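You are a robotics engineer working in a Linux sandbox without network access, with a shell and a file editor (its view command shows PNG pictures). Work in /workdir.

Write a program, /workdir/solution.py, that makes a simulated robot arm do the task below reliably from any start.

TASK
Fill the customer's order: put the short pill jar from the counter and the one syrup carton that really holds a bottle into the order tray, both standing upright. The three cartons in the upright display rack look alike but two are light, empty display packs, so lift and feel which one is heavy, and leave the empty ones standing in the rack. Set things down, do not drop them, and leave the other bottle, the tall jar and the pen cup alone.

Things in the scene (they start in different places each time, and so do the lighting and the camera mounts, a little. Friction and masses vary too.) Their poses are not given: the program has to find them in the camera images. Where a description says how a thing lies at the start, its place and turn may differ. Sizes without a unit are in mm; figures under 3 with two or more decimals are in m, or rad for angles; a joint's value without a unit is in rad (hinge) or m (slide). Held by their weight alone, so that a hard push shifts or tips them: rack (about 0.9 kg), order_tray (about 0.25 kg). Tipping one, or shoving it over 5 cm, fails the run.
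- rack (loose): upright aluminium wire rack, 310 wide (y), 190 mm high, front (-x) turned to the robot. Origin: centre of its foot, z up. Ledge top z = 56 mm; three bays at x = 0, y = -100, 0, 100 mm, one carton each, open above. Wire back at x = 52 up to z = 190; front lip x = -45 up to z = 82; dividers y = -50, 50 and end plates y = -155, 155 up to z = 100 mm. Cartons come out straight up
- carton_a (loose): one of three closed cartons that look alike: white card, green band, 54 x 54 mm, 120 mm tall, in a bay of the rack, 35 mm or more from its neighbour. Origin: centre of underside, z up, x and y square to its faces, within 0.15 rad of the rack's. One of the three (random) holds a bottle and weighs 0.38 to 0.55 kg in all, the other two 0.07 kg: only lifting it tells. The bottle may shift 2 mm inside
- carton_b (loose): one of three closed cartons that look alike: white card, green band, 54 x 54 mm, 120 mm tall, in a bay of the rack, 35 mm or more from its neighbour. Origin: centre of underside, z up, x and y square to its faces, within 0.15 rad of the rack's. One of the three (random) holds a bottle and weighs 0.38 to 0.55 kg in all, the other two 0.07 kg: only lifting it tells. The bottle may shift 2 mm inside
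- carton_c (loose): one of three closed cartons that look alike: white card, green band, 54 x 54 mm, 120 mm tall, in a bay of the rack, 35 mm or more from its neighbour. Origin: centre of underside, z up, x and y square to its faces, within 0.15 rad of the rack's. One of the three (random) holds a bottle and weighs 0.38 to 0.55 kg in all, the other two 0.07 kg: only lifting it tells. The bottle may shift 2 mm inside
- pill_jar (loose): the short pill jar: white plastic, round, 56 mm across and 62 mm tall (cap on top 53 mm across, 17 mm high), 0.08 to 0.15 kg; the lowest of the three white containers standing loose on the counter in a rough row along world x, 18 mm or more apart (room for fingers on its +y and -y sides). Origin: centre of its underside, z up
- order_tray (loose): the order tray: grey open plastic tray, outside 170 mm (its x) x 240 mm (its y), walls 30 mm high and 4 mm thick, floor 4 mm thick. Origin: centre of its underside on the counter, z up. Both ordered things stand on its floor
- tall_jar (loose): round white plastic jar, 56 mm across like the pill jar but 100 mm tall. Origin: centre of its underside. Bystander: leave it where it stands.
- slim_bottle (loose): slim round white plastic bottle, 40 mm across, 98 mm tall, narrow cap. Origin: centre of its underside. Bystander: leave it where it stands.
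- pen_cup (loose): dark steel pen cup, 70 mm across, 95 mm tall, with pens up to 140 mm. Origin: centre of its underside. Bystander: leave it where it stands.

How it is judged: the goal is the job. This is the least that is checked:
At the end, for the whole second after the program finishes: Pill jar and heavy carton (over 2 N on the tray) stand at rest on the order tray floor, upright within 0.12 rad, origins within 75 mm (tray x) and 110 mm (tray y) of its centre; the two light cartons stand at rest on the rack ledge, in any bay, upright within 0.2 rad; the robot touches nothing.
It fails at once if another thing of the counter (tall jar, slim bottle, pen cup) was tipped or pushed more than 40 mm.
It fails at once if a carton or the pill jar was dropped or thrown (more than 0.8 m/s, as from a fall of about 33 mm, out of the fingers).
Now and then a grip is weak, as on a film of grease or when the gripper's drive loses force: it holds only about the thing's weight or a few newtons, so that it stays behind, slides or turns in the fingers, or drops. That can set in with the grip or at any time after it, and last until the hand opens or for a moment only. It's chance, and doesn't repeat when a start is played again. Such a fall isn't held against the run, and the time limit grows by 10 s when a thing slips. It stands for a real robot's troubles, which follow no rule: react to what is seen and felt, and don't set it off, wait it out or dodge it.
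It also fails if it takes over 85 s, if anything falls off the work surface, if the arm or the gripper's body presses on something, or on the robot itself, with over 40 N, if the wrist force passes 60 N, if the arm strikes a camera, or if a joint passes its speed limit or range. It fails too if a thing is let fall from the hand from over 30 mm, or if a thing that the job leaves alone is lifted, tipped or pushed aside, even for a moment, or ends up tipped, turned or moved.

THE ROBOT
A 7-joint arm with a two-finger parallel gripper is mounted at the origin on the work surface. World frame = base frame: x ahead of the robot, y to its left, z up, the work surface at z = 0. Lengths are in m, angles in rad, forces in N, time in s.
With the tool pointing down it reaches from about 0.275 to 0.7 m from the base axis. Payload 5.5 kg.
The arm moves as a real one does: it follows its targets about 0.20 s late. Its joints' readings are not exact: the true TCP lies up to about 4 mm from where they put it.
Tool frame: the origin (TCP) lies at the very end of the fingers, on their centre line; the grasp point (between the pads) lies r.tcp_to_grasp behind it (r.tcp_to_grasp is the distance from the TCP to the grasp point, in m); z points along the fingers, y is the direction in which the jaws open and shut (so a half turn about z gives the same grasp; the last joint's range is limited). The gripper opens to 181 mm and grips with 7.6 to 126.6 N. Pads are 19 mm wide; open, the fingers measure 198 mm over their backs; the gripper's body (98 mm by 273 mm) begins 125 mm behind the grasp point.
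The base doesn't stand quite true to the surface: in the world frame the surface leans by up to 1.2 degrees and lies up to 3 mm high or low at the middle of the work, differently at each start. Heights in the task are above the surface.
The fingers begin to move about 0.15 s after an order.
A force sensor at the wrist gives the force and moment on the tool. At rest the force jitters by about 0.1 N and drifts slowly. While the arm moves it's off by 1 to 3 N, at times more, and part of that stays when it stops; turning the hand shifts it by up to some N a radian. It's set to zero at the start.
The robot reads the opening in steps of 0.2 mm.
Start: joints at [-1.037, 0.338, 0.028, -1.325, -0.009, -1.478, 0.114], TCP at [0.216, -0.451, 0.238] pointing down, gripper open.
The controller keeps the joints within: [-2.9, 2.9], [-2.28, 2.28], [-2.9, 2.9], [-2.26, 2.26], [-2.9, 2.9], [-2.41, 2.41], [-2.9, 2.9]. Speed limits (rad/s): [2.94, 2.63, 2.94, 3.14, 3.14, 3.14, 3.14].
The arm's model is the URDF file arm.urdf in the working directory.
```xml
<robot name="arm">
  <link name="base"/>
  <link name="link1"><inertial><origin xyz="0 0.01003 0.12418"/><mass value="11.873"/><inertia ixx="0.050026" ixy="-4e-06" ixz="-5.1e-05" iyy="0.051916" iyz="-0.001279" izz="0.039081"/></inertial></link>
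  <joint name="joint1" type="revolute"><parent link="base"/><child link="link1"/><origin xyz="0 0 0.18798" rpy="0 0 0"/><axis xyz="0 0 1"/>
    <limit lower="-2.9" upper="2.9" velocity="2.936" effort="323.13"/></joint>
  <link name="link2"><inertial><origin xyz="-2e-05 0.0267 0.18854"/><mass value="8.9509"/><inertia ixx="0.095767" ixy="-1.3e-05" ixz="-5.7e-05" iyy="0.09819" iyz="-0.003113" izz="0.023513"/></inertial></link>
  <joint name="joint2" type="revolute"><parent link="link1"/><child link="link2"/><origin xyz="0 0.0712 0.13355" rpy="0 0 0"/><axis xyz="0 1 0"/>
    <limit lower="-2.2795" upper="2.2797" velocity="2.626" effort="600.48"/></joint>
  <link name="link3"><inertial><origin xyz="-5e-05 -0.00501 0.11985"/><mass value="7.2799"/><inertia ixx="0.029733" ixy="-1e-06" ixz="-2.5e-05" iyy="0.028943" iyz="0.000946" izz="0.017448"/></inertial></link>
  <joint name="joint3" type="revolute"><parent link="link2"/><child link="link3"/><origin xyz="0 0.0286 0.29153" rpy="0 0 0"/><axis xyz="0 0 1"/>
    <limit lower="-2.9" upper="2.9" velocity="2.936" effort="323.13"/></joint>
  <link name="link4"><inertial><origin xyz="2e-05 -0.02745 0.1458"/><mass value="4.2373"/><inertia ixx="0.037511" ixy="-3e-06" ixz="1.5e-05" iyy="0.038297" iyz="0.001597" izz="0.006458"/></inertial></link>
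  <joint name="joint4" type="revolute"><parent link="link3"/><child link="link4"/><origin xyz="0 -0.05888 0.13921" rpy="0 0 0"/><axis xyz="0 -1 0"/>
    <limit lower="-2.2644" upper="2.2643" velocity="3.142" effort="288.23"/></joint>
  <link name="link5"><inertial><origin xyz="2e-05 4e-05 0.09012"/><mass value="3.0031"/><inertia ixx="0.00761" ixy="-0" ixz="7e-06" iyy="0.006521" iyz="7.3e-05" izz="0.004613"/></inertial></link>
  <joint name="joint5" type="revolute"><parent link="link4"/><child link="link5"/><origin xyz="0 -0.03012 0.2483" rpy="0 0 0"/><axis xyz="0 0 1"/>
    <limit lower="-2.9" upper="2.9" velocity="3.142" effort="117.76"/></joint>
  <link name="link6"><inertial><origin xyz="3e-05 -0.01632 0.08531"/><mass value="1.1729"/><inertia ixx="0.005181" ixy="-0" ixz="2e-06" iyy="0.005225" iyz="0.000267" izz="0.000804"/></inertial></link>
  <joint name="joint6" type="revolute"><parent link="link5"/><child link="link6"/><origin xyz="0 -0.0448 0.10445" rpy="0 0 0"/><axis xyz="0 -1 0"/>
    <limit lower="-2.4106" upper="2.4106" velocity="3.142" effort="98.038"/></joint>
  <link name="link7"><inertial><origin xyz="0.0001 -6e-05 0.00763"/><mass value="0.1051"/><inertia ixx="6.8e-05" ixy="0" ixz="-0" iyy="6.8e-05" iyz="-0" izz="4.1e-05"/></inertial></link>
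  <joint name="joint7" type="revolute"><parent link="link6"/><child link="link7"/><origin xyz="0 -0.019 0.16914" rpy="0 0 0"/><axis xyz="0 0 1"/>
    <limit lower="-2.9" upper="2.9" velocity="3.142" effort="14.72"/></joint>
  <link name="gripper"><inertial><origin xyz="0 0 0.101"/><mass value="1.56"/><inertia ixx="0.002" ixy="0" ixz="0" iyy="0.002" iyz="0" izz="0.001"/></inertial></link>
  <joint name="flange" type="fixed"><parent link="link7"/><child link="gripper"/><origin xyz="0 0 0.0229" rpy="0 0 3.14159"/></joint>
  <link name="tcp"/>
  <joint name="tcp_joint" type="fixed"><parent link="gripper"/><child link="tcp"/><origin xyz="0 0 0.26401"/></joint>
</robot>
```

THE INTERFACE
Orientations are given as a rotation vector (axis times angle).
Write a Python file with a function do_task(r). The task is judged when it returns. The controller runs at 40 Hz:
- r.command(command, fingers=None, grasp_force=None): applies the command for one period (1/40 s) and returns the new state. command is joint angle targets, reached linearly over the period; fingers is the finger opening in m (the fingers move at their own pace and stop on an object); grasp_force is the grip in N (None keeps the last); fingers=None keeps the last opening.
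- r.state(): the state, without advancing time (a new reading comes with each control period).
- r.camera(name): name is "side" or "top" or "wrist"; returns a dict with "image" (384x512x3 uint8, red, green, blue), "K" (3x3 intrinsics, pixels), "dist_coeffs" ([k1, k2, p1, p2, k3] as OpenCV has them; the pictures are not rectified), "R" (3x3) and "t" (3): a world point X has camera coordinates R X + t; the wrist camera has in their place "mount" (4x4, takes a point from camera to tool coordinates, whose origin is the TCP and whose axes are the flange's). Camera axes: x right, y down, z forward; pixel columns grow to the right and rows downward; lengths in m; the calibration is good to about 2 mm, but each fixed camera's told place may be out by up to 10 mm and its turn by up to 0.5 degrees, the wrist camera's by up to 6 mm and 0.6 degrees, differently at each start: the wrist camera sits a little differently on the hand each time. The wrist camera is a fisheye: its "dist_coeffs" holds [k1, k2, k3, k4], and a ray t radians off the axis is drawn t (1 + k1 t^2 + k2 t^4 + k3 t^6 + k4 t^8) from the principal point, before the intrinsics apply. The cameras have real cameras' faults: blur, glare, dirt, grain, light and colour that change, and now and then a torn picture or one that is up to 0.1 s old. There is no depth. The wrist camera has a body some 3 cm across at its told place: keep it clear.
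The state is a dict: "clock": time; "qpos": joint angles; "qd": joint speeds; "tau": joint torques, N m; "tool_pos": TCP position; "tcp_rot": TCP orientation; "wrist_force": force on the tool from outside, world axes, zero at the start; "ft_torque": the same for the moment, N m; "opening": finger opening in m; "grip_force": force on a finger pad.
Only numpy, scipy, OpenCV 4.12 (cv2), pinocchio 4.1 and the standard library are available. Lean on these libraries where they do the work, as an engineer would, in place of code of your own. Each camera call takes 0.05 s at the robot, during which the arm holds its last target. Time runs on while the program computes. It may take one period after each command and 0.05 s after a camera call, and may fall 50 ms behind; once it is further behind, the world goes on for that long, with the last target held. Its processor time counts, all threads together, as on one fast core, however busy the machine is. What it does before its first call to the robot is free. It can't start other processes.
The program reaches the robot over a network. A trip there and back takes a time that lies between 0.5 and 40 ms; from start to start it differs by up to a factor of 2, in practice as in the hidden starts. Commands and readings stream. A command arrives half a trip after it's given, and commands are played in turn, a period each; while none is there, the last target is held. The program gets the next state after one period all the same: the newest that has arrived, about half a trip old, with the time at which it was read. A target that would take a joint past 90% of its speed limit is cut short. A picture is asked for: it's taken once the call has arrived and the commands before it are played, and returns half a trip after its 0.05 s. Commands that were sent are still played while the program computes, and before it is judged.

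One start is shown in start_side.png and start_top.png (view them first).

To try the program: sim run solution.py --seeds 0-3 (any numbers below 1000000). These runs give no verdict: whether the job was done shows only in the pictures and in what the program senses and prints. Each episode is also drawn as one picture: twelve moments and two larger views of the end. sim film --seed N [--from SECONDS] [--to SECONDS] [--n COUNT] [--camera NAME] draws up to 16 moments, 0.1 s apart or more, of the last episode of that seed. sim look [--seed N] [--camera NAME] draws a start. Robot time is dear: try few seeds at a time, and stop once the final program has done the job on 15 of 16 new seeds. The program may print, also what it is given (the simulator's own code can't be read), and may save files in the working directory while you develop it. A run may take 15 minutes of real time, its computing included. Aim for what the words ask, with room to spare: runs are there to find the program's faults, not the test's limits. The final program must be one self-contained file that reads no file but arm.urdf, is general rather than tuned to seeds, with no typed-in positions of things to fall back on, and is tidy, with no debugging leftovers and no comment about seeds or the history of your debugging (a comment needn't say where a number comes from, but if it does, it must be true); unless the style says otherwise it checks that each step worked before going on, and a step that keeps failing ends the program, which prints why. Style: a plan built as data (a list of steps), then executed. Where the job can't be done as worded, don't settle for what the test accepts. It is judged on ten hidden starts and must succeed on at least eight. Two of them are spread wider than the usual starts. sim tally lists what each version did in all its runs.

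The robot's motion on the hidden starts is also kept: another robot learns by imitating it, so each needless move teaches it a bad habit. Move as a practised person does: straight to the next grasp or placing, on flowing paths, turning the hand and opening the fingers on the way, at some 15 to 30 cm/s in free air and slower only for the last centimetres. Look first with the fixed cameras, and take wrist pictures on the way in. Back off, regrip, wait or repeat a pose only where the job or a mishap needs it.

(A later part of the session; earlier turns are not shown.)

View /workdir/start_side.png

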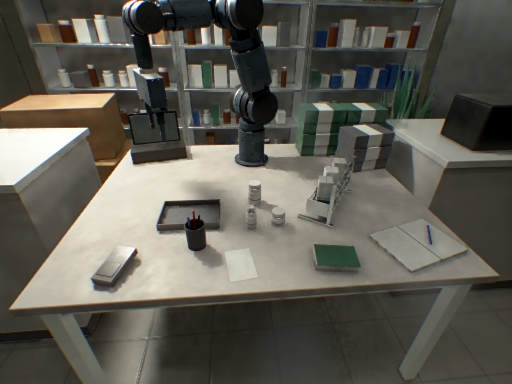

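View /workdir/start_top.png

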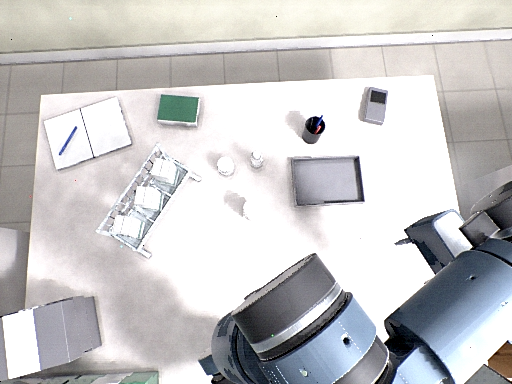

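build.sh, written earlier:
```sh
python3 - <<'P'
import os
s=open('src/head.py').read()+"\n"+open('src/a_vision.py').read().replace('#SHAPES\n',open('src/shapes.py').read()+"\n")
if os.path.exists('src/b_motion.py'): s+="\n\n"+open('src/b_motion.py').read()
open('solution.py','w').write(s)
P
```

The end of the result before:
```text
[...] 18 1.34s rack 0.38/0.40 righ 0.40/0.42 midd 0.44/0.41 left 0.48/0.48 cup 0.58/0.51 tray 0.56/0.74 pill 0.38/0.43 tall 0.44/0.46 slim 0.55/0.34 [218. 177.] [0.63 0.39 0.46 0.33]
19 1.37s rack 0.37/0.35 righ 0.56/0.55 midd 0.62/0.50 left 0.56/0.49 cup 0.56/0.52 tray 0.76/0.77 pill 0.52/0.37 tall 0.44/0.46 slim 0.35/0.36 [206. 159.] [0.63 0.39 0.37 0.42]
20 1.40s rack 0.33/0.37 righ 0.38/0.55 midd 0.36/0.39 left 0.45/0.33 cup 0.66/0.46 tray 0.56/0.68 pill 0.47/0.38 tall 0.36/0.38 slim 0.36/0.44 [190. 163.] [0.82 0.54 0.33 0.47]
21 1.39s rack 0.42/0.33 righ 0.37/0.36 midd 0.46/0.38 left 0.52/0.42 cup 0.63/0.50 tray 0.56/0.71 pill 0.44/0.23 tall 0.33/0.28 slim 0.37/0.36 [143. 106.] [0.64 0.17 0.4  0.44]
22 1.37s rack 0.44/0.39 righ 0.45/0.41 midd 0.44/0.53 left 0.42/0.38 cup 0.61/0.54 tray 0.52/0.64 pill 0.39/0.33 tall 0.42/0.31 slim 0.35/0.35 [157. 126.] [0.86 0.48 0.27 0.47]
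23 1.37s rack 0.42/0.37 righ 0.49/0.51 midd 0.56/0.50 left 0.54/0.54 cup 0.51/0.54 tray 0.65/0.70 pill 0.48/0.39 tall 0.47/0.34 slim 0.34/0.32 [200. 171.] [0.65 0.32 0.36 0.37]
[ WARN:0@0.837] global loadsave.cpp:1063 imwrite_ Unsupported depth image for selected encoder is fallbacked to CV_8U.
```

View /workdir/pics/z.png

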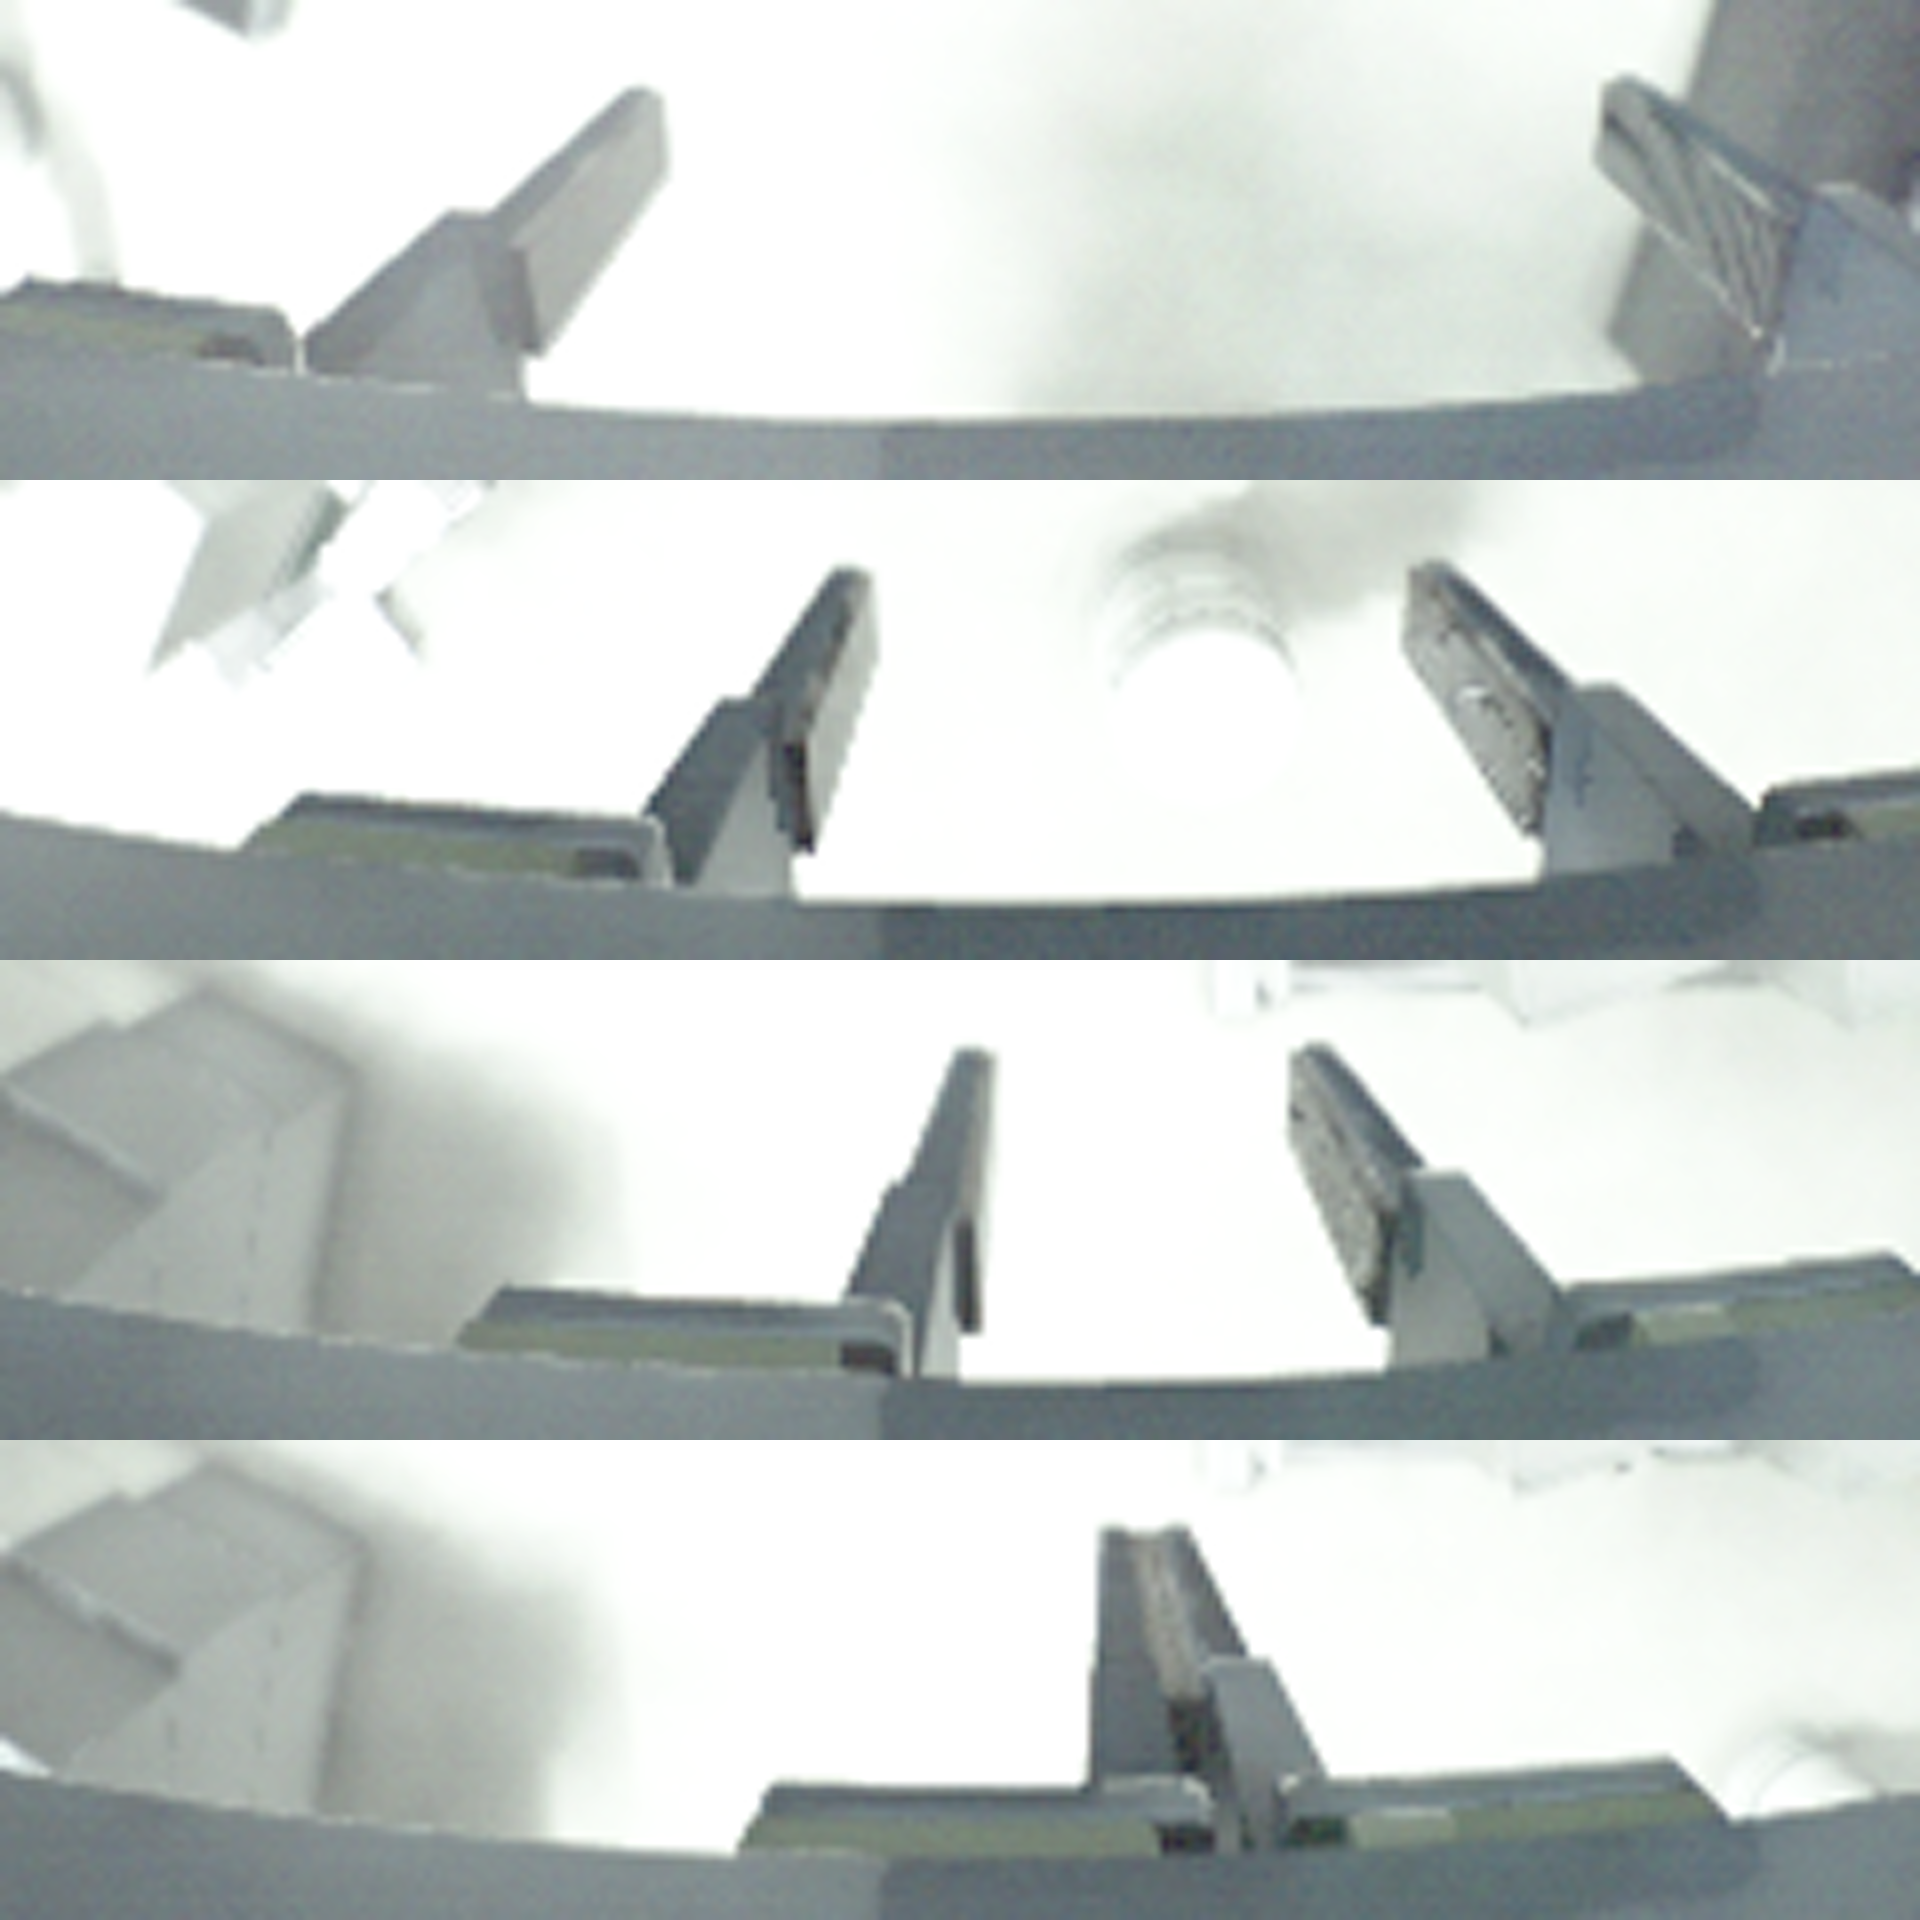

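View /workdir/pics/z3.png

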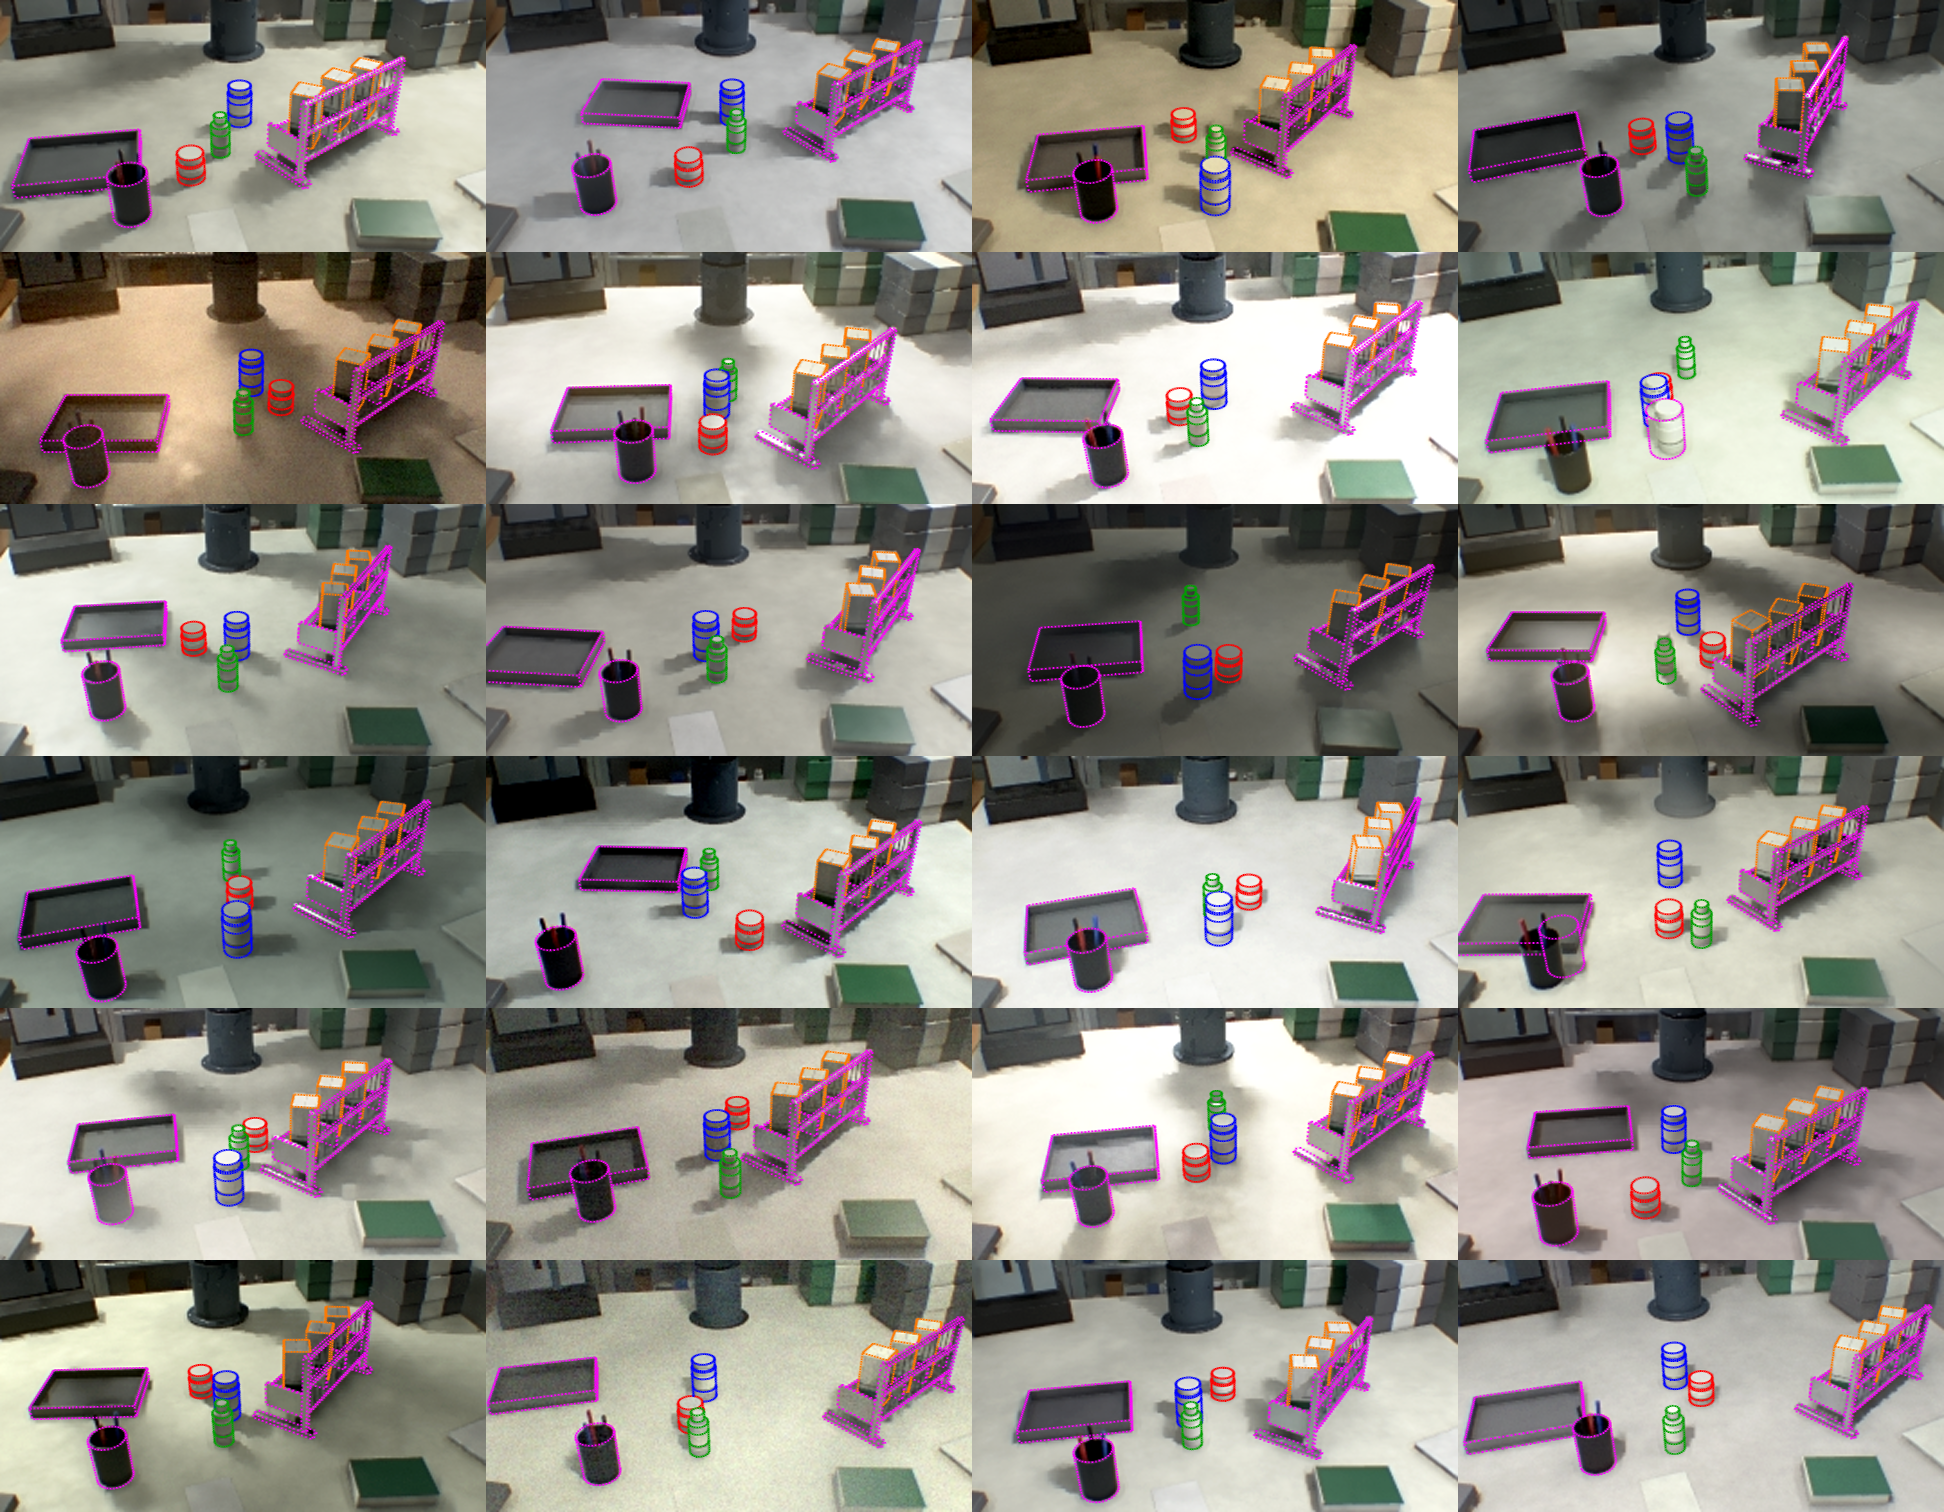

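```bash
cd /workdir; cat > tri.py <<'E'
from tv import *
from scipy.optimize import least_squares
d=pickle.load(open(sorted(glob.glob('data/p_*'))[0],'rb')); v=S.View('w',d['wrist'][:1]); M=d['wrist'][0]['mount']
W=[.1808,.1001,.054,.0005]
F={'tip outer':([(628,88),(835,567),(955,1050),(1102,1528)],[(1635,77),(1445,562),(1328,1045),(1187,1527)]),
'tip inner far':([(668,170),(880,650),(992,1130)],[(1594,155),(1402,640),(1287,1125)]),
'tip inner near':([(660,95),(871,573),(996,1056)],[(1604,85),(1410,570),(1291,1053)]),
'pad end far':([(540,355),(812,850),(980,1332)],[(1760,340),(1528,835),(1375,1322)]),
'step':([(450,210),(720,700),(888,1185)],[(1855,185),(1615,685),(1463,1172),(1268,1660)]),
'shank':([(305,335),(645,812),(845,1298),(1090,1785)],[None,(1755,810),(1560,1295),(1325,1778)]),
'carrier':([(28,278),(300,793),(505,1286),(775,1782)],[None,None,(1890,1252),(1668,1757)])}
def res(x):
    T=np.linalg.inv(M@S.twist(x[:6]));o=list(x[:6]/.003*.3)
    for k,(L,R) in enumerate(F.values()):
        p=x[6+3*k:9+3*k]
        for s,P in((-1,L),(1,R)):
            for i,u in enumerate(P):
                if u: e=v.project(S.moved(T,np.array([p[0],s*(p[1]+W[i]/2),p[2]])))-((u[0]+.5)/8-.5+135+1j*((u[1]-480*i+.5)/8-.5+195));o+=[e.real,e.imag]
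    o+=[(x[6+3]+x[6+6])*1e3]
    return o
r=least_squares(res,np.r_[np.zeros(6),np.tile([.01,0,-.03],len(F))]);print(r.x[:6]*1e3,np.std(r.fun))
for k,n in enumerate(F):print(n,r.x[6+3*k:9+3*k]*1e3)
E
python3 tri.py
```

```text
[-3.521 -2.624 -0.61   0.653  7.437  5.885] 0.5339270010557503
tip outer [ 8.598  7.731 -3.971]
tip inner far [-7.829  0.833 -3.108]
tip inner near [ 7.816  0.461 -5.635]
pad end far [ -8.551   0.54  -79.944]
step [ 14.8    11.165 -81.075]
shank [  16.98    11.747 -120.067]
carrier [  27.258   41.45  -137.817]
```

```bash
cd /workdir; python3 - <<'E'
from ed import Ed
with Ed('src/a_vision.py') as e:
    e.between('\n    def distance(self','\n\ndef mirrored','')
    e.rep('share=0.3, keep=1):','share=0.3, keep=1, beyond=0.1):')
    e.rep('''        xy = grid(np.arange(0.15, 0.8, step), np.arange(-0.8, 0.8, step))
        xy = xy[np.abs(np.hypot(*xy.T) - 0.54) < 0.26]''','''        xy = grid(np.arange(0.15, 1, step), np.arange(-1, 1, step))
        xy = xy[(np.hypot(*xy.T) > REACH[0]) & (np.hypot(*xy.T) < REACH[1] + beyond)]''')
    e.rep('CUP, 0.014, share=0.6, keep=2)','CUP, 0.014, share=1, keep=3, beyond=0.25)')
    e.rep('    def best_row(self','''    def wrist_view(self, shot, state, spin):
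        """Take in a wrist picture, given the hand's state and its twist (along its own axes) at that time."""
        hand = twist(np.r_[state["tool_pos"], state["tcp_rot"]]) @ twist(-PICTURE_AGE * spin)
        travelled = np.linalg.norm(hand[:3, 3] - self.local["hand"][:3, 3])
        self.loosen("arm", np.array([0.002, 0.002, 0.002, 0, 0, 0]) * np.sqrt(travelled))
        self.put("hand", "arm", hand, [0.0005] * 3 + [0.002] * 3)
        self.cov[self.slot["hand"], self.slot["hand"]] += np.outer(spin, spin) * PICTURE_AGE_SPREAD ** 2
        self.put("fingers", "hand", np.eye(4), np.zeros(6), finger_shape(state["opening"]))
        return View("wrist", [shot])

    def prisms(self, without=()):
        """Everything on the counter as upright prisms: rows of x, y, yaw, half sizes, rounding, top."""
        rows = []
        for name, shape in self.shape.items():
            if name not in without and "hand" not in self.chain(name):
                T = self.where(name, "counter")
                shape = CUP_WITH_PENS if shape is CUP else shape
                if T[2, 2] < 0.9:
                    x, y, z = moved(T, UP * shape.top / 2)
                    rows.append((x, y, np.arctan2(T[1, 2], T[0, 2]), shape.top / 2, 0.028, 0, z + 0.028))
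                    continue
                rows += [(*moved(T, b.mean(1))[:2], yaw_of(T), *np.ptp(b, axis=1)[:2] / 2, 0, T[2, 3] + b[2, 1])
                         for b in shape.boxes]
                rows += [(*T[:2, 3], 0, 0, 0, radius, T[2, 3] + top) for radius, _, top in shape.cylinders]
        return np.array(rows)

    def best_row(self''')
    e.rep('(view.fisheye or self.parent[other] != "hand")','(view.fisheye or "hand" not in self.chain(other))')
    e.rep('if self.parent[name] != "hand":','if "hand" not in self.chain(name):')
with Ed('src/shapes.py') as e:
    e.rep('JARS =','CUP_WITH_PENS = Shape(cylinders=[(55, 0, 140)])\nJARS =')
    e.s+='''

def finger_shape(opening):
    """The hand as the wrist camera sees it; the edges of the fingers' ends calibrate that camera."""
    y = 500 * opening
    return Shape(mirrored((-8.5, 8.5, y, y + 8, -80, -1), (-16, 16, y, y + 12, -136, -80)) + [(-29, 29, -150, 150, -230, -133)],
                 drawn=mirrored((-8.5, 8.5, y, y + 8, -60, -1)), step=4, tone=-1)


def hand_points(opening):
    """Points on the undersides of the finger blades, their shanks and the gripper's body, in the tool frame."""
    y = opening / 2
    blades = grid((-0.0095, 0, 0.0095), (-y - 0.0085, -y, y, y + 0.0085), (0, -0.04))
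    shanks = grid((-0.018, 0, 0.018), (-y - 0.013, y + 0.013), (-0.078,))
    return np.r_[blades, shanks, grid(np.linspace(-0.049, 0.049, 5), np.linspace(-0.137, 0.137, 13), (-0.134,))]
'''
with Ed('src/head.py') as e:
    e.rep('import copy','import collections\nimport copy')
    e.s+='''REACH = (0.275, 0.7)
PICTURE_AGE, PICTURE_AGE_SPREAD = 0.04, 0.03
DT = 0.025
FAST, BRISK, CREEP = 0.28, 0.14, 0.02
TURN_RATE = 1.2
TRAY_FLOOR = 0.004
HEAVY = 2.2
FLIP = np.diag([1.0, -1.0, -1.0, 1.0])
'''
E
cat > src/b_motion.py <<'E'
# ---------------------------------------------------------------- motion

def tool_pose(p):
    """The tool's transform from x, y, z, yaw, pitch, roll; with no pitch and roll it points down."""
    T = pose(*p[:3])
    T[:3, :3] = pin.rpy.rpyToMatrix(p[5], p[4], p[3])
    return T @ FLIP


def tool_vector(T, near):
    """The inverse of tool_pose, with the yaw taken nearest to `near`."""
    roll, pitch, yaw = pin.rpy.matrixToRpy((T @ FLIP)[:3, :3])
    return np.r_[T[:3, 3], near + wrapped(yaw - near), pitch, roll]


def wrapped(angle):
    return (angle + np.pi) % (2 * np.pi) - np.pi


def gaps(prisms, points):
    """Horizontal distance from points (..., 3) to each prism (first axis), and their height over its top."""
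    x, y, yaw, half_x, half_y, radius, top = prisms.T.reshape(7, -1, *[1] * (points.ndim - 1)).astype(np.float32)
    points = points.astype(np.float32)
    dx, dy = points[..., 0] - x, points[..., 1] - y
    u, v = np.abs(dx * np.cos(yaw) + dy * np.sin(yaw)) - half_x, np.abs(dy * np.cos(yaw) - dx * np.sin(yaw)) - half_y
    return np.sqrt(np.maximum(u, 0) ** 2 + np.maximum(v, 0) ** 2) - radius, points[..., 2] - top


def placed(poses, points):
    """Tool-frame points at each of several tool poses."""
    poses = np.asarray(poses)
    return points @ poses[:, :3, :3].transpose(0, 2, 1) + poses[:, None, :3, 3]


def clearance(prisms, poses, points):
    """The least room left, for each tool pose and on the way straight down to it."""
    cloud = placed(poses, points)
    centre = cloud[..., :2].mean((0, 1))
    near = np.hypot(*(prisms[:, :2] - centre).T) - np.hypot(*prisms[:, 3:5].T) < np.abs(cloud[..., :2] - centre).max() + 0.1
    return np.minimum(np.maximum(*gaps(prisms[near], cloud)).min((0, 2), initial=1.0), cloud[..., 2].min(1))


class Mishap(Exception):
    """A step did not have the effect it should."""


class Arm:
    """Streams joint targets. A guide point runs along straight legs, and a filter rounds its corners."""

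    KERNEL = np.bartlett(17)[1:-1] / np.bartlett(17).sum()

    def __init__(self, r, model):
        self.r, self.model, self.data, self.tcp = r, model, model.createData(), model.getFrameId("tcp")
        self.state = r.state()
        self.q = np.array(self.state["qpos"])
        self.fingers, self.squeeze = self.state["opening"], None
        self.forces = collections.deque([self.state["wrist_force"]], maxlen=40)
        self.guide = np.zeros(6)
        self.halt()

    def measured(self):
        return twist(np.r_[self.state["tool_pos"], self.state["tcp_rot"]])

    def spin(self):
        return pin.computeFrameJacobian(self.model, self.data, self.state["qpos"], self.tcp, pin.LOCAL) @ self.state["qd"]

    def force(self, periods):
        return np.mean(list(self.forces)[-periods:], 0)

    def halt(self):
        """Stay where the hand is now, dropping the rest of the motion."""
        self.guide = tool_vector(self.measured(), self.guide[3])
        self.trail = collections.deque([self.guide] * len(self.KERNEL), maxlen=len(self.KERNEL))

    def solve(self, target):
        """Damped inverse kinematics from the last target, with the spare joint drawn to zero."""
        q = self.q.copy()
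        for _ in range(3):
            J = pin.computeFrameJacobian(self.model, self.data, q, self.tcp, pin.LOCAL_WORLD_ALIGNED)
            T = pin.updateFramePlacement(self.model, self.data, self.tcp)
            error = np.r_[target[:3, 3] - T.translation, 0.2 * pin.log3(target[:3, :3] @ T.rotation.T)]
            J[3:] *= 0.2
            bent = max(q[3] + 0.35, 0) + min(q[3] + 2.2, 0)
            J = np.r_[J, 0.02 * np.eye(7)[2:3], 2.0 * bool(bent) * np.eye(7)[3:4]]
            q += np.linalg.solve(J.T @ J + 1e-5 * np.eye(7), J.T @ np.r_[error, -0.002 * q[2], -2.0 * bent])
        q = np.clip(q, self.model.lowerPositionLimit + 0.04, self.model.upperPositionLimit - 0.04)
        return self.q + (q - self.q) / max(1, np.abs(q - self.q).max() / (1.8 * DT))

    def tick(self):
        self.trail.append(self.guide)
        self.q = self.solve(tool_pose(self.KERNEL @ np.array(self.trail)))
        self.state = self.r.command(self.q, self.fingers, self.squeeze)
        self.forces.append(self.state["wrist_force"])

    def advance(self, target, speed):
        """One period towards a tool pose. Returns the distance that the guide point still has to go."""
        way = tool_vector(target, self.guide[3]) - self.guide
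        periods = max(np.linalg.norm(way[:3]) / speed, np.abs(way[3:]).max() / TURN_RATE) / DT
        self.guide = self.guide + way / max(periods, 1)
        self.tick()
        return max(periods - 1, 0) * DT * speed

    def lag(self):
        """How far the hand is behind the guide point."""
        return np.linalg.norm(self.guide[:3] - self.state["tool_pos"])


# ---------------------------------------------------------------- the job

Step = collections.namedtuple("Step", "action item")
Item = collections.namedtuple("Item", "width squeeze depths")
ITEMS = {**dict.fromkeys(CARTONS, Item(0.054, 35.0, (0.05,))), "pill jar": Item(0.056, 25.0, (0.04, 0.03))}


class Job:
    """The actions that a plan's steps name. Tool poses are in the counter's frame."""

    def __init__(self, r, model):
        self.r = r
        shots = {name: [r.camera(name) for _ in range(n)] for name, n in (("top", 3), ("side", 3), ("wrist", 1))}
        self.scene = Scene(shots)
        self.arm = Arm(r, model)
        self.scene.local["hand"] = self.arm.measured()
        print(self.scene.survey())
        self.held, self.weights, self.empty_force = None, {}, np.zeros(3)

    # Moving and looking

    def to_robot(self, T):
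        return self.scene.where("counter", "arm") @ T

    def here(self):
        return self.scene.where("arm", "counter") @ tool_pose(self.arm.guide)

    def actual(self):
        return self.scene.where("arm", "counter") @ self.arm.measured()

    def look(self, *names):
        shot = self.r.camera("wrist")
        self.arm.state = self.r.state()
        view = self.scene.wrist_view(shot, self.arm.state, self.arm.spin())
        quality = {name: self.scene.fuse(view, name) for name in names}
        print("look %.2f" % self.arm.state["clock"], {k: round(float(v), 2) for k, v in quality.items()})
        return view, quality

    def watch(self):
        if self.held and self.arm.state["opening"] < ITEMS[self.held].width - 0.008:
            raise Mishap(f"the {self.held} slipped out of the fingers")
        if np.linalg.norm(self.arm.force(2) - self.empty_force) > 14:
            self.arm.halt()
            raise Mishap("the hand met something")

    def go(self, goal, speed):
        """Run the guide point to a pose; `goal` is a function, as each picture may shift the pose."""
        while self.arm.advance(self.to_robot(goal()), speed) > 0:
            self.watch()

    def wait(self, done, limit):
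        for _ in range(round(limit / DT)):
            if done():
                return True
            self.arm.tick()
        return False

    def load(self, opening):
        """The undersides of the hand and of what it holds, in the tool frame."""
        points = hand_points(opening)
        if self.held:
            shape = self.scene.shape[self.held]
            rim = shape.creases[shape.creases[:, 0, 2] < 1e-6, 0]
            points = np.r_[points, moved(self.scene.where(self.held, "hand"), np.r_[rim, np.zeros((1, 3))])]
        return points

    def route(self, goal, opening, drop):
        """Waypoints, straight in plan and as high as the things below ask, to `drop` or more above the goal.
        Each is a share of the way and a height."""
        a = tool_vector(self.here(), self.arm.guide[3])
        b = tool_vector(goal, a[3])
        length = np.linalg.norm((b - a)[:2])
        share = np.linspace(0, 1, int(length / 0.012) + 2)
        cloud = placed([tool_pose((a + s * (b - a)) * (1, 1, 0, 1, 1, 1)) for s in share], self.load(opening))
        beside, above = gaps(self.scene.prisms(), cloud)
        margin = np.minimum(0.012 + 0.3 * length * np.minimum(share, 1 - share), 0.03)
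        height = np.where(beside < margin[:, None], 0.028 - above, 0).max((0, 2))
        height = np.maximum(height, 0.03 - cloud[..., 2].min(1))
        height = ndimage.maximum_filter1d(height, 3)
        height[0], height[-1] = max(height[0], a[2]), max(height[-1], b[2] + drop)
        hull = []
        for s, h in zip(share, height):
            while len(hull) > 1 and (hull[-1][1] - hull[-2][1]) * (s - hull[-2][0]) <= (h - hull[-2][1]) * (hull[-1][0] - hull[-2][0]) + 1e-9:
                hull.pop()
            hull.append((s, h))
        return a, hull

    def travel(self, goal, opening, drop, looks=()):
        """Up, over and to a place above the goal. `looks` are (distance left, action) for the way."""
        start, waypoints = self.route(goal(), opening, drop)
        looks = sorted(looks, key=lambda look: -look[0])
        for share, height in waypoints:
            left = np.inf
            while left > 0:
                end = tool_vector(goal(), start[3])
                point = start + share * (end - start)
                point[2] = height
                far = np.linalg.norm(self.here()[:2, 3] - end[:2])
                left = self.arm.advance(self.to_robot(tool_pose(point)), min(FAST, BRISK + 1.5 * far) if share else 0.17)
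                self.watch()
                if share and not self.held:
                    self.arm.fingers = opening
                if looks and share and np.linalg.norm(self.actual()[:2, 3] - end[:2]) < looks[0][0]:
                    looks.pop(0)[1]()

    def choose(self, poses, points, without, costs, plenty):
        """The index of the tool pose that best trades room against cost, turning and the arm's reach."""
        room = clearance(self.scene.prisms(without), poses, points)
        poses = np.array(poses)
        yaw = np.arctan2(-poses[:, 0, 1] * -1, -poses[:, 1, 1])
        turn = np.abs(wrapped(yaw - self.arm.guide[3]))
        twisted = np.abs(wrapped(yaw - np.arctan2(poses[:, 1, 3], poses[:, 0, 3])))
        wrist = poses[:, :3, 3] - 0.456 * poses[:, :3, 2] + (0, 0, 0.1 - 0.3215)
        stretch = np.maximum(np.linalg.norm(wrist, axis=1) - 0.765, 0)
        cost = costs + 0.5 * turn + 3 * np.maximum(twisted - 1.2, 0) + 100 * stretch + 12 * np.maximum(1 - room / plenty, 0) ** 2
        best = cost.argmin()
        return best, room[best]

    def plan_grasp(self, item):
        """The tool's pose in the item's frame, and the opening to come in with."""
        shape, spec = self.scene.shape[item], ITEMS[item]
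        T = self.scene.where(item, "counter")
        turns = np.arange(4) * np.pi / 2 if shape is CARTON else np.arange(32) * np.pi / 16
        turns = [t for t in turns if abs(wrapped(t + yaw_of(T) - np.arctan2(T[1, 3], T[0, 3]))) < 1.75]
        options = grid(turns, (0, -0.25, 0.25), spec.depths)
        grasps = [pose(z=shape.top - depth + 0.012) @ tool_pose((0, 0, 0, turn, pitch, 0)) @ pose(z=0.012) for turn, pitch, depth in options]
        costs = 6 * np.abs(options[:, 1]) + 60 * (spec.depths[0] - options[:, 2])
        for spare in (0.024, 0.018, 0.012):
            best, room = self.choose([T @ g for g in grasps], hand_points(spec.width + spare), [item], costs, 0.018)
            if room > spare / 3:
                break
        print("grasp", item, options[best].round(2), spare, "room %.4f" % room)
        if room < 0.001:
            raise Mishap(f"no room for the hand at the {item}")
        return grasps[best], spec.width + spare

    # Steps

    def reach(self, item):
        grasp, opening = self.plan_grasp(item)
        top = self.scene.shape[item].top - grasp[2, 3]

        def goal(up=0.0):
            return pose(z=up) @ self.scene.where(item, "counter") @ grasp

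        if item in CARTONS:
            near = ("rack", *CARTONS)
        else:
            near = ("tray", *JARS)
        far = np.linalg.norm((goal() - self.here())[:2, 3])
        looks = [(0.42, lambda: self.look("tray", "cup", *JARS)), (0.2, lambda: self.look("fingers", "rack", *JARS))] if far > 0.5 else []
        looks += [(0.08, lambda: self.look("fingers", *near))]
        self.travel(goal, opening, top + 0.04, looks)
        self.go(lambda: goal(top + 0.02), 0.09)
        self.look("fingers", near[0], item)
        self.go(lambda: goal(0.012), 0.11)
        self.go(goal, 0.06)
        self.wait(lambda: self.arm.lag() < 0.006, 1)

    def grip(self, item):
        arm, spec = self.arm, ITEMS[item]
        arm.fingers, arm.squeeze = 0.0, spec.squeeze
        self.wait(lambda: False, 0.2)
        self.empty_force = arm.force(4)
        self.wait(lambda: arm.state["grip_force"] > 0.7 * spec.squeeze or arm.state["opening"] < spec.width - 0.01, 0.6)
        print("gripped %.2f" % arm.state["clock"], arm.state["opening"], arm.state["grip_force"], arm.force(2) - self.empty_force)
        if abs(arm.state["opening"] - spec.width) > 0.006:
            raise Mishap(f"the fingers did not close on the {item}")
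        self.origin = self.scene.where(item, "counter")
        inside = np.linalg.solve(self.actual(), self.origin)
        inside[1, 3] = 0
        self.scene.put(item, "hand", inside, np.zeros(6))
        self.held = item

    def weigh(self, item):
        start = self.here()
        self.go(lambda: pose(z=0.012) @ start, 0.06)
        self.wait(lambda: self.arm.lag() < 0.003, 1)
        self.wait(lambda: False, 0.25)
        self.weights[item] = (self.empty_force - self.arm.force(10))[2]
        print("weight", item, self.weights[item])
        if self.weights[item] < HEAVY:
            self.set_down(lambda up=0.0: pose(z=up) @ start, 0.002)

    def set_down(self, goal, doubt):
        arm, item = self.arm, self.held
        self.go(lambda: goal(doubt + 0.015), BRISK)
        self.go(lambda: goal(doubt), 0.05)
        level = self.empty_force[2]
        while True:
            left = arm.advance(self.to_robot(goal(-0.02)), CREEP)
            if arm.force(2)[2] > level + 2.5:
                break
            if left == 0:
                raise Mishap("no floor")
        arm.halt()
        print("touch %.2f" % arm.state["clock"], (self.actual() - goal())[:3, 3].round(4))
        self.scene.put(item, "counter", self.actual() @ self.scene.where(item, "hand"), (0.002, 0.002, 0.002, 0, 0, 0))
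        self.held, arm.fingers = None, ITEMS[item].width + 0.022
        self.wait(lambda: arm.state["opening"] > ITEMS[item].width + 0.004, 1)

    def place(self, item):
        inside = np.linalg.inv(self.scene.where(item, "hand"))
        tray = self.scene.where("tray", "counter")
        rim = inside[:3, :3]
        side = np.sign(tray[1, 1]) * (1 if item == "pill jar" else -1)
        options = grid((-0.02, 0, 0.02), (0.04 * side, 0.055 * side), np.arange(16) * np.pi / 8)
        spots = [pose(x, y, TRAY_FLOOR, turn) @ inside for x, y, turn in options]
        best, room = self.choose([tray @ s for s in spots], hand_points(0.08), [], 20 * np.abs(options[:, 0]), 0.025)
        print("place", options[best], room)

        def goal(up=0.0):
            return pose(z=up) @ self.scene.where("tray", "counter") @ spots[best]

        self.travel(goal, ITEMS[item].width, 0.05, [(0.1, lambda: self.look("tray", "cup"))])
        self.set_down(goal, 0.006)

    def withdraw(self, item):
        start = self.here()
        self.go(lambda: pose(z=0.13) @ start, 0.2)
        self.wait(lambda: self.arm.lag() < 0.005, 1)
        self.look("fingers", "tray", "pill jar", self.heavy(), *CARTONS)

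    def heavy(self):
        return next((name for name, weight in self.weights.items() if weight >= HEAVY), None)


MODEL = pin.buildModelFromUrdf("arm.urdf")


def do_task(r):
    cv2.setNumThreads(1)
    job = Job(r, MODEL)
    for c in CARTONS:
        job.reach(c); job.grip(c); job.weigh(c)
        if job.heavy():
            break
    job.place(job.heavy())
    job.reach("pill jar"); job.grip("pill jar"); job.place("pill jar"); job.withdraw(None)
E
cat > devtail.py <<'E'

import pickle as _p, time as _t, traceback as _tb
_task=do_task
class _R:
    def __init__(s,r): s.r=r; s.log=[]; s.pics=[]; s.tcp_to_grasp=r.tcp_to_grasp; s.t=_t.process_time()
    def state(s): return s.r.state()
    def command(s,q,f=None,g=None):
        c=_t.process_time()-s.t; st=s.r.command(q,f,g); s.log.append((np.array(q),f,g,st,c)); s.t=_t.process_time(); return st
    def camera(s,n):
        a=s.r.state(); c=s.r.camera(n); s.pics.append((n,c,a,s.r.state())); s.t=_t.process_time(); return c
_snaps=[]
_fuse=Belief.fuse
def _f(self,view,name,*a,**k):
    q=_fuse(self,view,name,*a,**k)
    _snaps.append((len(_r.pics)-1,view.frame,name,q,dict(self.parent),dict(self.local),dict(self.shape)))
    return q
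Belief.fuse=_f
def do_task(r):
    global _r
    _r=_R(r)
    try: _task(_r)
    except Exception: print(_tb.format_exc())
    tag='%d'%(_t.time()*1000%1e9); print('LOG',tag)
    sn=[(*x[:6],{k:v.__dict__ for k,v in x[6].items()}) for x in _snaps]
    _p.dump((_r.log,_r.pics,sn),open('logs/%s.pkl'%tag,'wb'))
E
echo 'cat solution.py devtail.py > dev.py' >> build.sh; mkdir -p logs; sh build.sh; sim run dev.py --seeds 0-1
```

```text
seed 0: stopped at 10.74 s: the force at the wrist passed 60 N (10.74 s, 0.68 s of it while the program computed)
  peaks (forces smoothed over 0.04 s; joint_speed as a share of its limit): {'wrist_N': 60.39, 'joint_speed': 0.21}
  printed:
    {'rack': [np.float64(0.44709642778805136), np.float64(0.4025776681873567)], 'right carton': [np.float64(0.4513809147580142), np.float64(0.5288939535362324)], 'middle carton': [np.float64(0.48492756741777404), np.float64(0.410382845800302)], 'left carton': [np.float64(0.5028218563887936), np.float64(0.4837771831809497)], 'cup': [np.float64(0.61122564895214), np.float64(0.4795905724870347)], 'tray': [np.float64(0.602471634391745), np.float64(0.7517602670272383)], 'pill jar': [np.float64(0.4724123911923435), np.float64(0.43924222292812604)], 'tall jar': [np.float64(0.48252780269021733), np.float64(0.42552922394988224)], 'slim bottle': [np.float64(0.3632142953540635), np.float64(0.349380922365731)]}
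    grasp right carton [0.   0.   0.05] 0.024 room 0.0140
    look 2.52 {'tray': 0.78, 'cup': 0.41, 'pill jar': 0.22, 'tall jar': 0.19, 'slim bottle': 0.08}
    look 3.37 {'fingers': 0.41, 'rack': 0.22, 'pill jar': 0.3, 'tall jar': 0.21, 'slim bottle': 0.16}
    look 3.85 {'fingers': 0.48, 'rack': 0.37, 'right carton': 0.58, 'middle carton': 0.46, 'left carton': 0.41}
    look 4.17 {'fingers': 0.51, 'rack': 0.41, 'right carton': 0.53}
    gripped 5.54 0.053807999999999995 35.081377029418945 [-0.7666166   0.09459245  2.57643817]
    weight right carton 3.842448656087947
    place [-0.02       -0.04        0.39269908] 0.04456830024719238
    look 9.55 {'tray': 0.6, 'cup': 0.5}
    touch 10.65 [0.0003 0.0002 0.0061]
seed 1: stopped at 7.91 s: the force at the wrist passed 60 N (7.91 s, 0.74 s of it while the program computed)
  peaks (forces smoothed over 0.04 s; joint_speed as a share of its limit): {'wrist_N': 60.17, 'joint_speed': 0.23}
  printed:
    {'rack': [np.float64(0.4114364245829048), np.float64(0.4819871842850472)], 'right carton': [np.float64(0.4970922860246413), np.float64(0.4216480675703539)], 'middle carton': [np.float64(0.4450898234341556), np.float64(0.49061688840175693)], 'left carton': [np.float64(0.5483414138209739), np.float64(0.48907221343788865)], 'cup': [np.float64(0.6609952745435409), np.float64(0.5609150794723825)], 'tray': [np.float64(0.664927373504001), np.float64(0.6838698754454127)], 'pill jar': [np.float64(0.42064938588640083), np.float64(0.38152281098992435)], 'tall jar': [np.float64(0.42777435414496523), np.float64(0.4166344601897155)], 'slim bottle': [np.float64(0.37275001079473535), np.float64(0.43231192451265527)]}
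    grasp right carton [0.   0.   0.05] 0.024 room 0.0129
    look 2.77 {'tray': 0.73, 'cup': 0.45, 'pill jar': 0.33, 'tall jar': 0.19, 'slim bottle': 0.13}
    look 3.60 {'fingers': 0.49, 'rack': 0.39, 'pill jar': 0.2, 'tall jar': 0.24, 'slim bottle': 0.32}
    look 4.09 {'fingers': 0.57, 'rack': 0.35, 'right carton': 0.69, 'middle carton': 0.65, 'left carton': 0.38}
    look 4.41 {'fingers': 0.57, 'rack': 0.48, 'right carton': 0.45}
    gripped 5.81 0.053807999999999995 35.00898063182831 [-0.04560264 -0.03311659  1.23403859]
    weight right carton 0.5310252749658685
    touch 7.81 [0.0008 0.0006 0.0004]
seed 0 drawn, picture: /workdir/pics/film_28_0.png
seed 1 drawn, picture: /workdir/pics/film_28_1.png
2 run
```

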